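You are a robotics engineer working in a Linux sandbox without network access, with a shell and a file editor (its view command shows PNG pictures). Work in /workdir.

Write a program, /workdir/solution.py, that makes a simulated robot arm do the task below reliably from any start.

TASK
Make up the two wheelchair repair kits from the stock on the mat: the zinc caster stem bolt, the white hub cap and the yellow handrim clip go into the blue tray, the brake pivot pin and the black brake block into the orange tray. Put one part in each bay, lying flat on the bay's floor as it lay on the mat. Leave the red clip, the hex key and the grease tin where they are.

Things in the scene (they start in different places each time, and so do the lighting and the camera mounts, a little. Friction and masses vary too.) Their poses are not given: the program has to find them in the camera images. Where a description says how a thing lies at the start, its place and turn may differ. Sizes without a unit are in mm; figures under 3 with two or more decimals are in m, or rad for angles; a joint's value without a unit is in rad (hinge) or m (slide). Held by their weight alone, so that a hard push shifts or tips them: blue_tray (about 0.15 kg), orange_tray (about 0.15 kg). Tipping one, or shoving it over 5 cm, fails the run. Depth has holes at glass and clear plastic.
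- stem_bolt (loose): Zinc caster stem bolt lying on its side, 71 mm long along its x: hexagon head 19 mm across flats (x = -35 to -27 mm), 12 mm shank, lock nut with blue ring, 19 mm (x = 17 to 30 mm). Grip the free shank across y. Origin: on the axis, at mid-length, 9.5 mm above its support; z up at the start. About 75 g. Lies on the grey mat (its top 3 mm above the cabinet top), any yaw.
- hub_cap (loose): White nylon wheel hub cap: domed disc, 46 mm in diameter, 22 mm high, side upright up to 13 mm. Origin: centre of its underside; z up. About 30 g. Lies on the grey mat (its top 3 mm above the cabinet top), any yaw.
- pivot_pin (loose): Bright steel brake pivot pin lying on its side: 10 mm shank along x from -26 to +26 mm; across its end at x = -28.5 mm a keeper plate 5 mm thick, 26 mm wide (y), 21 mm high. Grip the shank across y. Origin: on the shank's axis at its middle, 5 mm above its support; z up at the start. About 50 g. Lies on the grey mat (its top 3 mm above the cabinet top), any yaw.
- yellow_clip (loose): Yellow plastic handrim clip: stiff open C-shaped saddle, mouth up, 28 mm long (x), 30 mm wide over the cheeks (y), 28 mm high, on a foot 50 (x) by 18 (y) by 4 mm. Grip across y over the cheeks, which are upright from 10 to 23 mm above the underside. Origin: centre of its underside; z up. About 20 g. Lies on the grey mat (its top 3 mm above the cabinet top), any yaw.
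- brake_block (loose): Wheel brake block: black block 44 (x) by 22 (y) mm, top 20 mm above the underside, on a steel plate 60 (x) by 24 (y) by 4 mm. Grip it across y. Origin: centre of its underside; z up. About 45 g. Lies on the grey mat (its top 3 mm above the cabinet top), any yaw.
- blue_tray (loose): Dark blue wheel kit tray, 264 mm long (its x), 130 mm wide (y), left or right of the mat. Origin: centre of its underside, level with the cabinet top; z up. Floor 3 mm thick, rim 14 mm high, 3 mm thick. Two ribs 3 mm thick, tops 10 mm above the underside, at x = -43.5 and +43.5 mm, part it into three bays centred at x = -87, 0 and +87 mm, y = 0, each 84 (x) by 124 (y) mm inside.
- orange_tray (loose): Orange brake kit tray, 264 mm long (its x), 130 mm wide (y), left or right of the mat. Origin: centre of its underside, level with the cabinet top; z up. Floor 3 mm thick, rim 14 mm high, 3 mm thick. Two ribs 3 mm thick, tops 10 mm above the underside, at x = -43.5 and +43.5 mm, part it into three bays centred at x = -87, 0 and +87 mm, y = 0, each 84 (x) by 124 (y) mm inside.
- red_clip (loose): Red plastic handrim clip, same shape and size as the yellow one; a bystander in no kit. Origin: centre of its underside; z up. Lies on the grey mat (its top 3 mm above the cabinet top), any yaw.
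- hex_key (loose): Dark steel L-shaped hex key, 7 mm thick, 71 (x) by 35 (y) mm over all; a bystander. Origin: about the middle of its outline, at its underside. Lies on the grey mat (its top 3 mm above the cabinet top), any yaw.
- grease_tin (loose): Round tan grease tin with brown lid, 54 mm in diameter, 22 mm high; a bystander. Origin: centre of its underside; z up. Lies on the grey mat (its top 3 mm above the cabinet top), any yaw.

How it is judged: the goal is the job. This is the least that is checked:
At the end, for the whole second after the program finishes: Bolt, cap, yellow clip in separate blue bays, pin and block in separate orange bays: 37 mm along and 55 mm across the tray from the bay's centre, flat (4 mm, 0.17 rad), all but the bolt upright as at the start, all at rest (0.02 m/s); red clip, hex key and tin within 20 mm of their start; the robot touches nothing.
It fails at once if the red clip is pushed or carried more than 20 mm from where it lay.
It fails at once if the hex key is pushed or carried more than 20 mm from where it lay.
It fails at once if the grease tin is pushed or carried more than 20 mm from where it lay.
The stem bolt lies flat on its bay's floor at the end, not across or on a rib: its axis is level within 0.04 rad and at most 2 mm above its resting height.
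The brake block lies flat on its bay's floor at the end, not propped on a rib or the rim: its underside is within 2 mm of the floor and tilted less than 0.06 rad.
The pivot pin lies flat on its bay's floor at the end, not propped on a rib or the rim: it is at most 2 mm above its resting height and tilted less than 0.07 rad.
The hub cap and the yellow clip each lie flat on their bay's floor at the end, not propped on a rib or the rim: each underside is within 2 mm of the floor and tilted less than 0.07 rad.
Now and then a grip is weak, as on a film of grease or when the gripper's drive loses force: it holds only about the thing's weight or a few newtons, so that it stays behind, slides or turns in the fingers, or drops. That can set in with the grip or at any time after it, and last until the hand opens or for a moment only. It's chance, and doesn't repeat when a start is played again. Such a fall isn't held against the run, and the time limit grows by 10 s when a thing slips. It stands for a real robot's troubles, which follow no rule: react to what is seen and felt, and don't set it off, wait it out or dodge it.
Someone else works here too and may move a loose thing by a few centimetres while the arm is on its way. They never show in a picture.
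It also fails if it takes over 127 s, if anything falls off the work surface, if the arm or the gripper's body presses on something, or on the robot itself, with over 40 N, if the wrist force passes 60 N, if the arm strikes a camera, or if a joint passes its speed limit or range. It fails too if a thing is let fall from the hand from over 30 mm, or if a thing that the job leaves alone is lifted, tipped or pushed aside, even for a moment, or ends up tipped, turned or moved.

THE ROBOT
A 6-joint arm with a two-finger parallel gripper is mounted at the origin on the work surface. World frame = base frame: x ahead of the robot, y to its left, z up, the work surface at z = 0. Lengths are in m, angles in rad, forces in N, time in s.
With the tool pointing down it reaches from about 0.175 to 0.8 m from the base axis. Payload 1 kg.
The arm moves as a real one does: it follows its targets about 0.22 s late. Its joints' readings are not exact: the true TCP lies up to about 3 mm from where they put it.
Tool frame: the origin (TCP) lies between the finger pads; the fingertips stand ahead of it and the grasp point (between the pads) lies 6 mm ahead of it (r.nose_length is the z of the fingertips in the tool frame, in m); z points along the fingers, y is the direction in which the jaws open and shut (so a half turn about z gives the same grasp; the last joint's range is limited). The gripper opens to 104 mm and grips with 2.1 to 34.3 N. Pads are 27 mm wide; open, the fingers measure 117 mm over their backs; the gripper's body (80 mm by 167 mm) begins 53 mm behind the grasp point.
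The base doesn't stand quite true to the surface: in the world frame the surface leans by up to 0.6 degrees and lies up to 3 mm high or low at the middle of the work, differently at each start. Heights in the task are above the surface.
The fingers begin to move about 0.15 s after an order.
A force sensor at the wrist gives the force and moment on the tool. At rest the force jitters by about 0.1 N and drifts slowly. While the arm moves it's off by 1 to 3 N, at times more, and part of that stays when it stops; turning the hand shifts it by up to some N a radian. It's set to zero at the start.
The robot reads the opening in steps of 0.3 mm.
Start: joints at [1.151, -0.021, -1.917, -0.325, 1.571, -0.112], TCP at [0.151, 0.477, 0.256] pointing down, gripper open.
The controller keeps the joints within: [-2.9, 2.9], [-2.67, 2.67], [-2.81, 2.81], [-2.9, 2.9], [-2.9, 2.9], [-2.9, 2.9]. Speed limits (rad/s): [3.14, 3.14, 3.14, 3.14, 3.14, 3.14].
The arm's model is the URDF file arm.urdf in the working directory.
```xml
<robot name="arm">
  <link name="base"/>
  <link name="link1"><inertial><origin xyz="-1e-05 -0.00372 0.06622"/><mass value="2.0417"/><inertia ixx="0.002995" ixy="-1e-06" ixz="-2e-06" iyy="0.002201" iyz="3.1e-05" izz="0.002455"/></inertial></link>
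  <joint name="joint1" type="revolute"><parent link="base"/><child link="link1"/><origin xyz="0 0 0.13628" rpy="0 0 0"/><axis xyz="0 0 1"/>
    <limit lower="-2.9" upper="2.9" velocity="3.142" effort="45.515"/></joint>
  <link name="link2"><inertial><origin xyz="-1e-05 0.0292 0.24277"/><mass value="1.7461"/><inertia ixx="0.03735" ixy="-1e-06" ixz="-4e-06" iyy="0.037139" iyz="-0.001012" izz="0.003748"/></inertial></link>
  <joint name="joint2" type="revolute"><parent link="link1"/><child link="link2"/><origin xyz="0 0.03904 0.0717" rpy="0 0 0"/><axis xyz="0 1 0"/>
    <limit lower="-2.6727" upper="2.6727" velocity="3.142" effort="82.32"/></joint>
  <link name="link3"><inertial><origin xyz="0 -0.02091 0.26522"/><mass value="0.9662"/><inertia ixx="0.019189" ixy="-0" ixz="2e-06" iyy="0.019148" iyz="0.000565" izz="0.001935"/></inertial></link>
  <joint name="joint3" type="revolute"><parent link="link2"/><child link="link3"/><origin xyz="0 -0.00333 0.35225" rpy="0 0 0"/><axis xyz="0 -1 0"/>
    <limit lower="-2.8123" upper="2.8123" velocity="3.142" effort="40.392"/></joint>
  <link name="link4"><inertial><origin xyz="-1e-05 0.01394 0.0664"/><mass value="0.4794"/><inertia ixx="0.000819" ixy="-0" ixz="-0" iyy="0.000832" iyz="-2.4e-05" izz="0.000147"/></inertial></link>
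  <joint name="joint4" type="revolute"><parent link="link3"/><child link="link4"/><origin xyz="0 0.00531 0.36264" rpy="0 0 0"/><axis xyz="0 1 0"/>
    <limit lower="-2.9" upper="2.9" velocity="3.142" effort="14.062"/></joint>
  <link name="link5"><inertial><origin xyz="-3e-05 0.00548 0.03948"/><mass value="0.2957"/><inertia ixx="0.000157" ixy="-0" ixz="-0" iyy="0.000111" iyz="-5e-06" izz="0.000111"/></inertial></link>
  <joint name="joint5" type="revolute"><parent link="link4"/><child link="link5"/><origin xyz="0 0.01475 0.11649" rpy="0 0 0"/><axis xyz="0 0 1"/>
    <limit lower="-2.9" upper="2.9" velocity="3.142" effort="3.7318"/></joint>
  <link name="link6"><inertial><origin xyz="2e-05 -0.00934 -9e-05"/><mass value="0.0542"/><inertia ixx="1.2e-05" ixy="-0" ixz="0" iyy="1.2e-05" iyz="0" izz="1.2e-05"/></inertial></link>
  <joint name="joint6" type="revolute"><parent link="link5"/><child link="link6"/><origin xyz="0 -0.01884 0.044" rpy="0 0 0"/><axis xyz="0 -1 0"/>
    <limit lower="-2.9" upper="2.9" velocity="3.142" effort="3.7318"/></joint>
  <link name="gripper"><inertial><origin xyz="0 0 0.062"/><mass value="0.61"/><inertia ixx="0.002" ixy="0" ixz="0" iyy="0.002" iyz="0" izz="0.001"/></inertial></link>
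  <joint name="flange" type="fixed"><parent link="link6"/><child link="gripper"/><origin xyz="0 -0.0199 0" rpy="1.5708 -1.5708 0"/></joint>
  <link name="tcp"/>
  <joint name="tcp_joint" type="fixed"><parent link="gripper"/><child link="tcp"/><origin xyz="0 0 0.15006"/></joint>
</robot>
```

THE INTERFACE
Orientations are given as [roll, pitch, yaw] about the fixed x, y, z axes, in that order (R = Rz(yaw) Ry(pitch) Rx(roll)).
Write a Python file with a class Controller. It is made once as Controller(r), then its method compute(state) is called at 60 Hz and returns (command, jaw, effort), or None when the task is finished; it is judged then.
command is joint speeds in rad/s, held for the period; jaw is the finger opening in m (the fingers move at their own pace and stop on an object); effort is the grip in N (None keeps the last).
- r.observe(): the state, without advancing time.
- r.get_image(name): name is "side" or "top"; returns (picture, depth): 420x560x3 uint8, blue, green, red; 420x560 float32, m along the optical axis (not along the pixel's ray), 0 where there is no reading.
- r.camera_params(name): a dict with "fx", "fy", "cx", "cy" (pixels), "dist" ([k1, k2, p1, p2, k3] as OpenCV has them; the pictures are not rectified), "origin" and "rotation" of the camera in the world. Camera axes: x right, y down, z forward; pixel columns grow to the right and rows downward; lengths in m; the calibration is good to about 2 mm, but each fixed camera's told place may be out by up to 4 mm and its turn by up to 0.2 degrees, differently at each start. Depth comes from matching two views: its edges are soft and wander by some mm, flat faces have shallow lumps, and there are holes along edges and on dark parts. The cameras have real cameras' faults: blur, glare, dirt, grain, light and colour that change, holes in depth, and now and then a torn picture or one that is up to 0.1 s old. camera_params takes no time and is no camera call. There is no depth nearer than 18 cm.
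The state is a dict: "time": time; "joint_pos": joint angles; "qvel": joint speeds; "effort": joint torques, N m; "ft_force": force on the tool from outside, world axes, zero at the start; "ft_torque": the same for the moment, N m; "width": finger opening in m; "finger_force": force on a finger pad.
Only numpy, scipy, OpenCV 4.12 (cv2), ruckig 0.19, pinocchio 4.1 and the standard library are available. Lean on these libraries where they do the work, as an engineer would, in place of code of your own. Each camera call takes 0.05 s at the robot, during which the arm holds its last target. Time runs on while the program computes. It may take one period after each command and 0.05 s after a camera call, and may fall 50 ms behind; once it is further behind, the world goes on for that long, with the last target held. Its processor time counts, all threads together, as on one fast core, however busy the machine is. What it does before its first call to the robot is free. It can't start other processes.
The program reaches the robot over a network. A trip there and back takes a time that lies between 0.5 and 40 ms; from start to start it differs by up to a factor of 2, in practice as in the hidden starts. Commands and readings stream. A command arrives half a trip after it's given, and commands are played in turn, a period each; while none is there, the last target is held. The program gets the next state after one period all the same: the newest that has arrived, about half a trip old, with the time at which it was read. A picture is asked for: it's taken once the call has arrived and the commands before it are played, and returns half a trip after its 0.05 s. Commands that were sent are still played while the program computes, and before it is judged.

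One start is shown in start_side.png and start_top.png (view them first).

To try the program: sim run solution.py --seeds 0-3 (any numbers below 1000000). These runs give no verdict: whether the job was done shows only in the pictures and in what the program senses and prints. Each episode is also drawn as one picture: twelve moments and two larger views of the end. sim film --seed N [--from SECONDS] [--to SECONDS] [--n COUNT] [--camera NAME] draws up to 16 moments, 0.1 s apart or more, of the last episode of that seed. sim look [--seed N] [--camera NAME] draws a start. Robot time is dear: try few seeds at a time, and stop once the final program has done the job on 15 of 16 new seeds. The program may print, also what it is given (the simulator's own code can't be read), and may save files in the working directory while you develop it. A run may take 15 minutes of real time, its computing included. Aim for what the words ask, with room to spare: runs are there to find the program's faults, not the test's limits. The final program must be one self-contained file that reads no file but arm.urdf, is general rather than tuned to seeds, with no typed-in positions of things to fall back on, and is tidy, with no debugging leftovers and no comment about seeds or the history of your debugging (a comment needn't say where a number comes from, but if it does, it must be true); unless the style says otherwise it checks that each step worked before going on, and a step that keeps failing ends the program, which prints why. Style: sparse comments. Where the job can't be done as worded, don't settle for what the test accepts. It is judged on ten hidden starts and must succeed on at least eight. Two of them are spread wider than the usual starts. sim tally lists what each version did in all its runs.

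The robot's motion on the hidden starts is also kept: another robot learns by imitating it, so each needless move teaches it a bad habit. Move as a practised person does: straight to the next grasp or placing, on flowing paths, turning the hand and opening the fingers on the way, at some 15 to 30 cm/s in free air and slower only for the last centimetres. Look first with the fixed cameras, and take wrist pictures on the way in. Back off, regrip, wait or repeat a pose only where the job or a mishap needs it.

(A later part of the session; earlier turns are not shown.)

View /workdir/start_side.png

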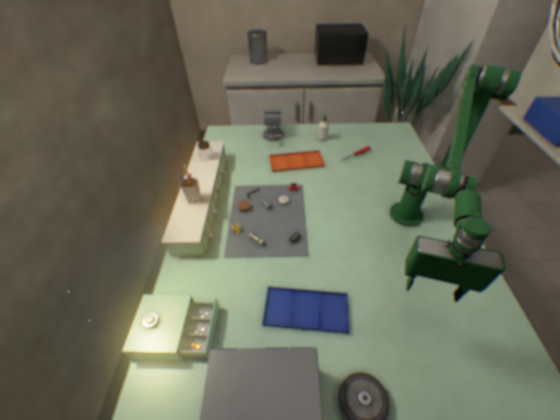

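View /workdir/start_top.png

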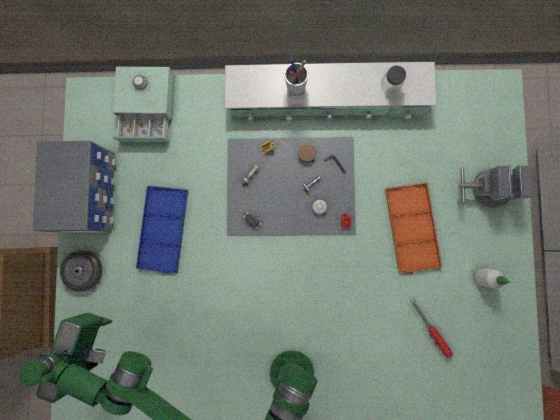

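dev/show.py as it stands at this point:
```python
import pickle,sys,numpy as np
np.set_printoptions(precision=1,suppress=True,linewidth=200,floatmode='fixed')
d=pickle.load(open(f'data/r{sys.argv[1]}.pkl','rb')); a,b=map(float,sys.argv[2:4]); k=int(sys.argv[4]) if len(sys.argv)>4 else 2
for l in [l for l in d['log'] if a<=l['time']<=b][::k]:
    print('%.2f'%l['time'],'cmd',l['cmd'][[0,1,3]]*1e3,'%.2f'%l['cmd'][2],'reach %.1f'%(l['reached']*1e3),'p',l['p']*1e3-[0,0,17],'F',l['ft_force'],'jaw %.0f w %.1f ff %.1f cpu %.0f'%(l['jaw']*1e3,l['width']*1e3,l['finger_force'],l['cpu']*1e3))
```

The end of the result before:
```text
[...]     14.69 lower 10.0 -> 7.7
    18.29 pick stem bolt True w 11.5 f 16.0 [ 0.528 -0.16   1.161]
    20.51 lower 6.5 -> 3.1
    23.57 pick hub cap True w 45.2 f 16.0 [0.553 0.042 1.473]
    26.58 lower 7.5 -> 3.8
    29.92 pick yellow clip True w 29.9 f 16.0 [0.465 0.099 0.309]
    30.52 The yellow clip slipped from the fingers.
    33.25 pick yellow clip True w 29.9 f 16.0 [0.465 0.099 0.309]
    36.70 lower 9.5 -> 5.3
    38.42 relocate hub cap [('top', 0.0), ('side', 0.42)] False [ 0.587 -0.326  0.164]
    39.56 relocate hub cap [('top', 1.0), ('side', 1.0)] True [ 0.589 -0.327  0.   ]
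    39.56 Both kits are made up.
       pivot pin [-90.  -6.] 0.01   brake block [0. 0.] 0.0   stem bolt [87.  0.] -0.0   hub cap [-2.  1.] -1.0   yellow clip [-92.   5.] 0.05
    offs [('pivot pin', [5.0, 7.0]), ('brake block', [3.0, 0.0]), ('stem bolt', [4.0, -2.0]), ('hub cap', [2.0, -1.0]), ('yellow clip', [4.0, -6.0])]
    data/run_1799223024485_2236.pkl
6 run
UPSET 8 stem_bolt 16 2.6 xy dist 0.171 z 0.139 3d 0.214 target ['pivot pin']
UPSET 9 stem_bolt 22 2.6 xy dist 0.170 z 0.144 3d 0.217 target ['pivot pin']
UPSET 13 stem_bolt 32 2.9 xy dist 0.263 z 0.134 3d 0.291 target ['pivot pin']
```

```bash
cd /workdir; python3 dev/show.py 11 5.1 6.0 3; echo; python3 dev/show.py 11 9.2 10.1 3; echo; python3 dev/show.py 9 30.9 31.6 3;echo; python3 dev/show.py 11 13.0 13.6 3
cat > dev/a1.py <<'E'
import pickle,sys,numpy as np,cv2
np.set_printoptions(precision=1,suppress=True,linewidth=200)
A=[];B=[]
for s in range(4,14):
    d=pickle.load(open(f'data/r{s}.pkl','rb')); L=d['log']
    e=[(b['p'][:2]-b['cmd'][:2])*1e3 for a,b in zip(L,L[1:]) if a['hand'] and not b['hand'] and b['width']>.005]
    g=[(b['p'][:2]-b['cmd'][:2])*1e3 for a,b in zip(L,L[1:]) if b['hand'] and not a['hand']]
    A+=e;B+=g; print(s,np.mean(e,0),np.mean(g,0),(L[0]['joint_pos']-[1.151,-0.021,-1.917,-0.325,1.571,-0.112])*1e3,'cpu',np.sort([l['cpu'] for l in L])[-6:]*1e3)
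print(np.mean(A,0),np.std(A,0),np.mean(B,0),np.std(B,0))
E
python3 dev/a1.py
cat > dev/plot.py <<'E'
import pickle,sys,numpy as np,cv2
d=pickle.load(open(f'data/r{sys.argv[1]}.pkl','rb')); L=d['log']; t=np.array([l['time'] for l in L]); p=np.array([l['p'] for l in L]); k=np.r_[True,np.diff(t)>1e-4]
t=t[k];p=p[k]; w=np.array([l['width'] for l in L])[k]; q6=np.array([l['joint_pos'][5] for l in L])[k]
v=np.linalg.norm(p[2:]-p[:-2],axis=1)/(t[2:]-t[:-2]); im=np.full((1000,1800,3),255,'u1'); X=lambda t:t/t[-1]*1780+10
def pl(x,y,c): cv2.polylines(im,[np.int32(np.c_[x,y])],False,c,1,cv2.LINE_AA)
for y in (0,.1,.2,.3): pl([0,1800],[380-y*1000]*2,(200,200,200))
pl(X(t)[1:-1],380-v*1000,(0,0,255)); pl(X(t),620-(p[:,2]-.017)*2000,(255,0,0)); pl(X(t),620-w*2000,(0,160,0)); pl(X(t),500-q6*50,(160,160,160))
pl(900-p[:,1]*2000,980-(p[:,2]-.017)*2000,(0,0,0))
cv2.imwrite('pics/a.png',im)
E
python3 dev/plot.py 10
```

View /workdir/pics/a.png

```text
5.10 cmd [681.5  85.6  -2.5] 0.72 reach -0.2 p [684.0  87.2   2.3] F [-0.7 -0.1  0.3] jaw 40 w 40.0 ff 0.0 cpu 0
5.15 cmd [681.5  85.6  -3.0] 0.72 reach -0.7 p [683.9  87.2   1.8] F [-0.5  0.2  0.3] jaw 40 w 40.0 ff 0.0 cpu 0
5.20 cmd [681.5  85.6   2.3] 0.72 reach -1.2 p [684.1  87.3   1.7] F [-1.7  0.1  2.4] jaw 40 w 40.0 ff 1.0 cpu 0
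5.25 cmd [681.5  85.6   2.3] 0.72 reach -1.7 p [684.1  87.3   1.7] F [-2.4 -0.3  2.8] jaw 40 w 40.0 ff 1.4 cpu 0
5.30 cmd [681.5  85.6   2.3] 0.72 reach -0.9 p [684.2  87.4   1.7] F [-1.0 -0.1  1.8] jaw 40 w 40.0 ff 0.9 cpu 0
5.35 cmd [681.5  85.6   2.3] 0.72 reach 0.2 p [684.1  87.4   1.7] F [0.2 0.1 0.7] jaw 40 w 40.0 ff 0.3 cpu 0
5.40 cmd [681.5  85.6   2.3] 0.72 reach 0.9 p [683.8  87.3   1.8] F [-0.1  0.0  0.6] jaw 40 w 40.0 ff 0.1 cpu 0
5.45 cmd [681.5  85.6   2.3] 0.72 reach 1.4 p [683.7  87.2   2.0] F [-0.2 -0.2  0.2] jaw 40 w 40.0 ff 0.0 cpu 0
5.55 cmd [681.5  85.6   0.8] 0.72 reach 1.7 p [683.8  87.4   3.0] F [-0.2  0.2  0.3] jaw 0 w 40.0 ff 0.0 cpu 12
5.60 cmd [681.5  85.6   0.8] 0.72 reach 1.9 p [683.9  87.4   3.2] F [-0.5 -0.3  0.2] jaw 0 w 40.0 ff 0.0 cpu 0
5.65 cmd [681.5  85.6   0.8] 0.72 reach 1.6 p [683.9  87.3   3.1] F [-0.3 -0.2  0.0] jaw 0 w 36.7 ff 0.0 cpu 0
5.70 cmd [681.5  85.6   0.8] 0.72 reach 1.3 p [683.9  87.5   3.2] F [-0.4 -0.2  0.1] jaw 0 w 26.3 ff 0.0 cpu 0
5.75 cmd [681.5  85.6   0.8] 0.72 reach 1.1 p [683.9  87.3   3.2] F [-0.2 -0.3  0.1] jaw 0 w 13.4 ff 0.2 cpu 0
5.80 cmd [681.5  85.6   0.8] 0.72 reach 1.0 p [683.9  87.1   3.2] F [-0.1 -0.4 -0.0] jaw 0 w 9.6 ff 16.0 cpu 0
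5.85 cmd [681.5  85.6   0.8] 0.72 reach 0.9 p [683.9  87.1   3.2] F [-0.2 -0.4 -0.1] jaw 0 w 9.6 ff 16.0 cpu 0
5.90 cmd [681.5  85.6   1.4] 0.72 reach 0.9 p [684.0  87.3   3.3] F [-0.1 -0.4  0.0] jaw 0 w 9.6 ff 16.0 cpu 0
5.95 cmd [681.5  85.6   3.2] 0.72 reach 0.8 p [684.0  87.5   3.3] F [-0.0 -0.2 -0.2] jaw 0 w 9.6 ff 16.0 cpu 1
6.00 cmd [681.5  85.6   7.2] 0.72 reach 0.9 p [684.0  87.5   3.5] F [-0.2 -0.1 -0.3] jaw 0 w 9.6 ff 13.0 cpu 0

9.20 cmd [ 541.2 -400.4   -1.2] 1.42 reach 1.3 p [ 544.2 -400.8    5.1] F [ 0.2 -0.6  0.2] jaw 0 w 9.6 ff 12.5 cpu 0
9.25 cmd [ 541.2 -400.4   -1.7] 1.42 reach 0.7 p [ 544.2 -400.8    4.6] F [-0.1 -0.5 -0.1] jaw 0 w 9.6 ff 12.5 cpu 0
9.30 cmd [ 541.2 -400.4   -2.2] 1.42 reach 0.2 p [ 544.3 -400.9    4.2] F [-0.2  0.2  1.1] jaw 0 w 9.6 ff 12.5 cpu 0
9.35 cmd [ 541.2 -400.4   -2.7] 1.42 reach -0.3 p [ 544.5 -401.2    4.2] F [-0.0  0.3  1.5] jaw 0 w 9.6 ff 12.5 cpu 0
9.40 cmd [ 541.2 -400.4   -3.2] 1.42 reach -0.9 p [ 544.7 -401.3    4.0] F [-0.1  0.4  1.6] jaw 0 w 9.6 ff 12.5 cpu 0
9.45 cmd [ 541.2 -400.4   -3.7] 1.42 reach -1.4 p [ 544.6 -401.4    3.5] F [0.0 0.2 1.8] jaw 0 w 9.6 ff 12.5 cpu 1
9.50 cmd [ 541.2 -400.4   -4.2] 1.42 reach -1.9 p [ 544.6 -401.4    2.9] F [ 0.4 -0.2  1.2] jaw 0 w 9.6 ff 12.5 cpu 0
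9.55 cmd [ 541.2 -400.4   -0.5] 1.42 reach -2.4 p [ 544.9 -401.5    2.8] F [-0.3  0.2  3.2] jaw 24 w 9.6 ff 12.9 cpu 33
9.65 cmd [ 541.2 -400.4   -0.5] 1.42 reach -2.9 p [ 545.0 -401.7    2.8] F [0.1 0.2 3.6] jaw 24 w 9.6 ff 12.5 cpu 6
9.70 cmd [ 541.2 -400.4   -0.5] 1.42 reach -2.9 p [ 545.1 -401.7    2.8] F [ 1.1 -0.7  3.2] jaw 24 w 10.7 ff 1.3 cpu 7
9.75 cmd [ 541.2 -400.4   -0.5] 1.42 reach -2.1 p [ 545.3 -401.2    2.8] F [ 0.5 -0.0  4.3] jaw 24 w 18.1 ff 1.9 cpu 0
9.80 cmd [ 541.2 -400.4    0.1] 1.42 reach -1.6 p [ 545.8 -400.5    2.8] F [ 0.9 -1.0  4.1] jaw 24 w 21.6 ff 1.9 cpu 0
9.85 cmd [ 541.2 -400.4    1.9] 1.42 reach -1.2 p [ 545.9 -399.8    2.8] F [ 0.7 -1.0  3.8] jaw 24 w 23.0 ff 1.6 cpu 1
9.90 cmd [ 541.2 -400.4    5.9] 1.42 reach -0.9 p [ 545.9 -399.5    2.8] F [ 0.6 -0.8  2.7] jaw 24 w 23.3 ff 1.2 cpu 0
9.95 cmd [ 541.2 -400.4   12.0] 1.42 reach -0.4 p [ 545.3 -399.5    2.8] F [ 0.1 -0.6  1.4] jaw 24 w 23.6 ff 0.4 cpu 0
10.00 cmd [ 541.2 -400.2   19.9] 1.42 reach 0.8 p [ 544.4 -399.1    3.0] F [-0.1  0.4 -0.4] jaw 24 w 23.6 ff 0.0 cpu 0
10.05 cmd [ 541.3 -399.2   28.7] 1.42 reach 3.2 p [ 543.7 -399.0    4.8] F [-0.0 -0.3 -0.3] jaw 24 w 23.6 ff 0.0 cpu 0
10.10 cmd [ 541.4 -396.9   37.7] 1.42 reach 7.2 p [ 543.5 -399.4    8.9] F [ 1.1  0.8 -0.0] jaw 24 w 23.6 ff 0.0 cpu 0

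30.90 cmd [695.2 115.4   9.2] -1.26 reach 10.1 p [697.3 111.3   8.7] F [-2.0 -0.2  0.4] jaw 0 w 29.9 ff 16.0 cpu 0
30.95 cmd [695.2 115.4   9.2] -1.26 reach 9.7 p [697.4 111.3   8.7] F [-1.6 -0.2  0.5] jaw 0 w 29.9 ff 16.0 cpu 4
31.00 cmd [695.2 115.4   9.5] -1.26 reach 9.5 p [697.4 111.7   8.7] F [-1.8 -0.4  0.4] jaw 0 w 29.9 ff 16.0 cpu 0
31.05 cmd [695.2 115.4  10.8] -1.26 reach 9.4 p [697.3 112.1   8.7] F [-1.7  0.1  0.3] jaw 0 w 29.9 ff 16.0 cpu 0
31.10 cmd [695.2 115.4  14.0] -1.26 reach 9.3 p [697.3 112.5   8.7] F [-1.6 -0.3  0.5] jaw 0 w 29.9 ff 3.8 cpu 0
31.15 cmd [695.2 115.4  19.2] -1.26 reach 9.5 p [697.2 112.9   8.6] F [-1.9 -0.4 -0.1] jaw 0 w 29.9 ff 1.8 cpu 0
31.20 cmd [695.1 115.3  25.9] -1.26 reach 10.3 p [696.7 113.2   8.4] F [-2.1 -0.1 -0.4] jaw 0 w 29.9 ff 1.7 cpu 0
31.25 cmd [694.5 114.6  33.2] -1.26 reach 12.2 p [696.1 113.3   9.1] F [-2.0  0.1 -1.1] jaw 0 w 29.9 ff 1.7 cpu 1
31.30 cmd [692.8 112.9  40.3] -1.27 reach 15.4 p [696.0 113.5  12.1] F [-2.0 -0.3 -0.8] jaw 0 w 29.9 ff 1.7 cpu 0
31.35 cmd [690.3 109.6  46.4] -1.27 reach 19.9 p [696.0 113.5  16.8] F [-2.5  0.1 -0.5] jaw 0 w 29.9 ff 1.7 cpu 0
31.40 cmd [687.6 104.7  50.8] -1.28 reach 25.3 p [696.2 113.5  23.2] F [-2.8 -0.3  0.1] jaw 0 w 29.9 ff 1.6 cpu 1
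31.45 cmd [684.9  98.3  53.1] -1.28 reach 31.2 p [695.8 113.4  30.3] F [-2.2 -0.3  0.2] jaw 0 w 14.5 ff 0.0 cpu 0
31.50 cmd [682.1  90.3  53.9] -1.28 reach 37.0 p [694.3 112.9  36.6] F [-2.1  0.1  0.1] jaw 0 w 5.2 ff 0.0 cpu 0
31.55 cmd [679.4  80.7  54.0] -1.29 reach 42.0 p [692.1 111.7  41.7] F [-1.8  1.2 -0.1] jaw 0 w 1.6 ff 0.0 cpu 0
31.60 cmd [677.0  69.9  54.2] -1.29 reach 45.9 p [690.0 106.3  45.6] F [-1.5  1.0 -0.2] jaw 0 w 0.5 ff 0.0 cpu 0

13.00 cmd [577.8  89.1   5.8] 1.68 reach 6.9 p [581.1  88.9   8.8] F [-0.2  0.1  0.8] jaw 0 w 21.9 ff 16.0 cpu 0
13.05 cmd [577.8  89.1   5.8] 1.68 reach 6.5 p [581.2  88.7   8.8] F [ 0.4 -0.0  1.1] jaw 0 w 21.9 ff 16.0 cpu 1
13.10 cmd [577.8  89.1   6.1] 1.68 reach 6.3 p [581.3  88.7   8.8] F [ 0.2 -0.1  1.7] jaw 0 w 21.9 ff 16.0 cpu 0
13.15 cmd [577.8  89.1   7.4] 1.68 reach 6.1 p [581.3  88.7   8.8] F [ 0.3 -0.1  1.8] jaw 0 w 21.9 ff 16.0 cpu 0
13.20 cmd [577.8  89.1  10.6] 1.68 reach 6.0 p [581.2  88.8   8.8] F [ 0.3 -0.2  1.0] jaw 0 w 21.9 ff 9.0 cpu 0
13.25 cmd [577.8  89.1  15.9] 1.68 reach 6.1 p [581.0  89.3   8.7] F [-0.2  0.1  0.7] jaw 0 w 21.9 ff 1.6 cpu 0
13.30 cmd [577.7  89.0  22.8] 1.68 reach 6.9 p [580.3  89.8   8.4] F [ 0.0 -0.2 -0.2] jaw 0 w 21.9 ff 0.9 cpu 0
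13.35 cmd [577.6  88.4  30.4] 1.68 reach 8.8 p [579.7  90.5   9.5] F [ 0.2  0.3 -0.9] jaw 0 w 21.9 ff 0.8 cpu 0
13.40 cmd [577.1  86.7  38.0] 1.68 reach 12.0 p [579.6  90.7  12.7] F [ 0.4  0.4 -0.6] jaw 0 w 21.9 ff 0.8 cpu 0
13.45 cmd [576.2  83.4  44.8] 1.68 reach 16.6 p [579.5  90.6  17.4] F [ 0.7  0.5 -0.6] jaw 0 w 21.9 ff 0.8 cpu 0
13.50 cmd [574.8  78.6  50.0] 1.68 reach 22.3 p [579.4  90.6  23.2] F [ 0.0 -0.6  0.8] jaw 0 w 14.8 ff 0.0 cpu 0
13.55 cmd [573.1  72.2  53.0] 1.67 reach 28.5 p [579.3  90.4  29.8] F [-0.5 -0.6  0.4] jaw 0 w 5.2 ff 0.0 cpu 0
13.60 cmd [570.9  64.3  54.2] 1.67 reach 34.8 p [579.2  90.0  36.7] F [-0.7  0.2  0.4] jaw 0 w 1.9 ff 0.0 cpu 0
4 [ 1.7 -1. ] [ 1.4 -1.9] [2.3 0.4 0.5 4.9 1.4 0.1] cpu [ 33.9  39.3  44.5  55.9 133.6 908.2]
5 [ 2.1 -0.9] [ 0.9 -1.3] [2.3 0.4 0.5 4.8 1.4 0.1] cpu [ 64.6  74.5  92.6 175.6 180.7 995.9]
6 [ 2. -1.] [ 1.6 -1.6] [2.3 1.8 0.5 4.9 1.4 0.2] cpu [ 40.2  41.8  42.3  51.5 153.1 726.7]
7 [3.5 1. ] [3.  0.8] [-1.9  0.4 -3.3  4.8 -0.1  0.1] cpu [ 36.3  38.9  83.4 118.2 304.9 699.2]
8 [ 3.2 -1. ] [ 3.  -1.5] [ 2.3  0.4 -3.3  4.8  1.4  0.2] cpu [106.3 114.  123.1 170.6 234.2 838. ]
9 [ 1.6 -1.7] [ 1.6 -2.8] [2.3 1.8 0.5 5.  1.5 0.2] cpu [119.3 120.9 129.  164.9 304.  895.1]
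10 [ 1.8 -1.3] [ 1.1 -1.8] [2.3 0.5 0.5 4.9 1.5 0.1] cpu [ 41.9  42.9  51.8  60.2 169.8 844.2]
11 [3.4 0.5] [3.1 0.1] [-1.9  0.4 -3.3  4.8 -0.8  0.1] cpu [ 89.   91.4  96.9 107.4 150.4 932. ]
12 [2.1 0.9] [1.1 0.7] [-1.9  0.4  0.4  4.9 -1.9  0. ] cpu [ 44.7  55.3 125.1 193.8 235.  906.5]
13 [ 3. -2.] [ 3.3 -1.5] [ 2.3  1.8 -3.3  4.9  1.5  0.2] cpu [101.3 108.4 129.1 186.5 262.7 944.6]
[ 2.4 -0.6] [1.1 1.6] [ 2.  -1.1] [1.  1.4]
```

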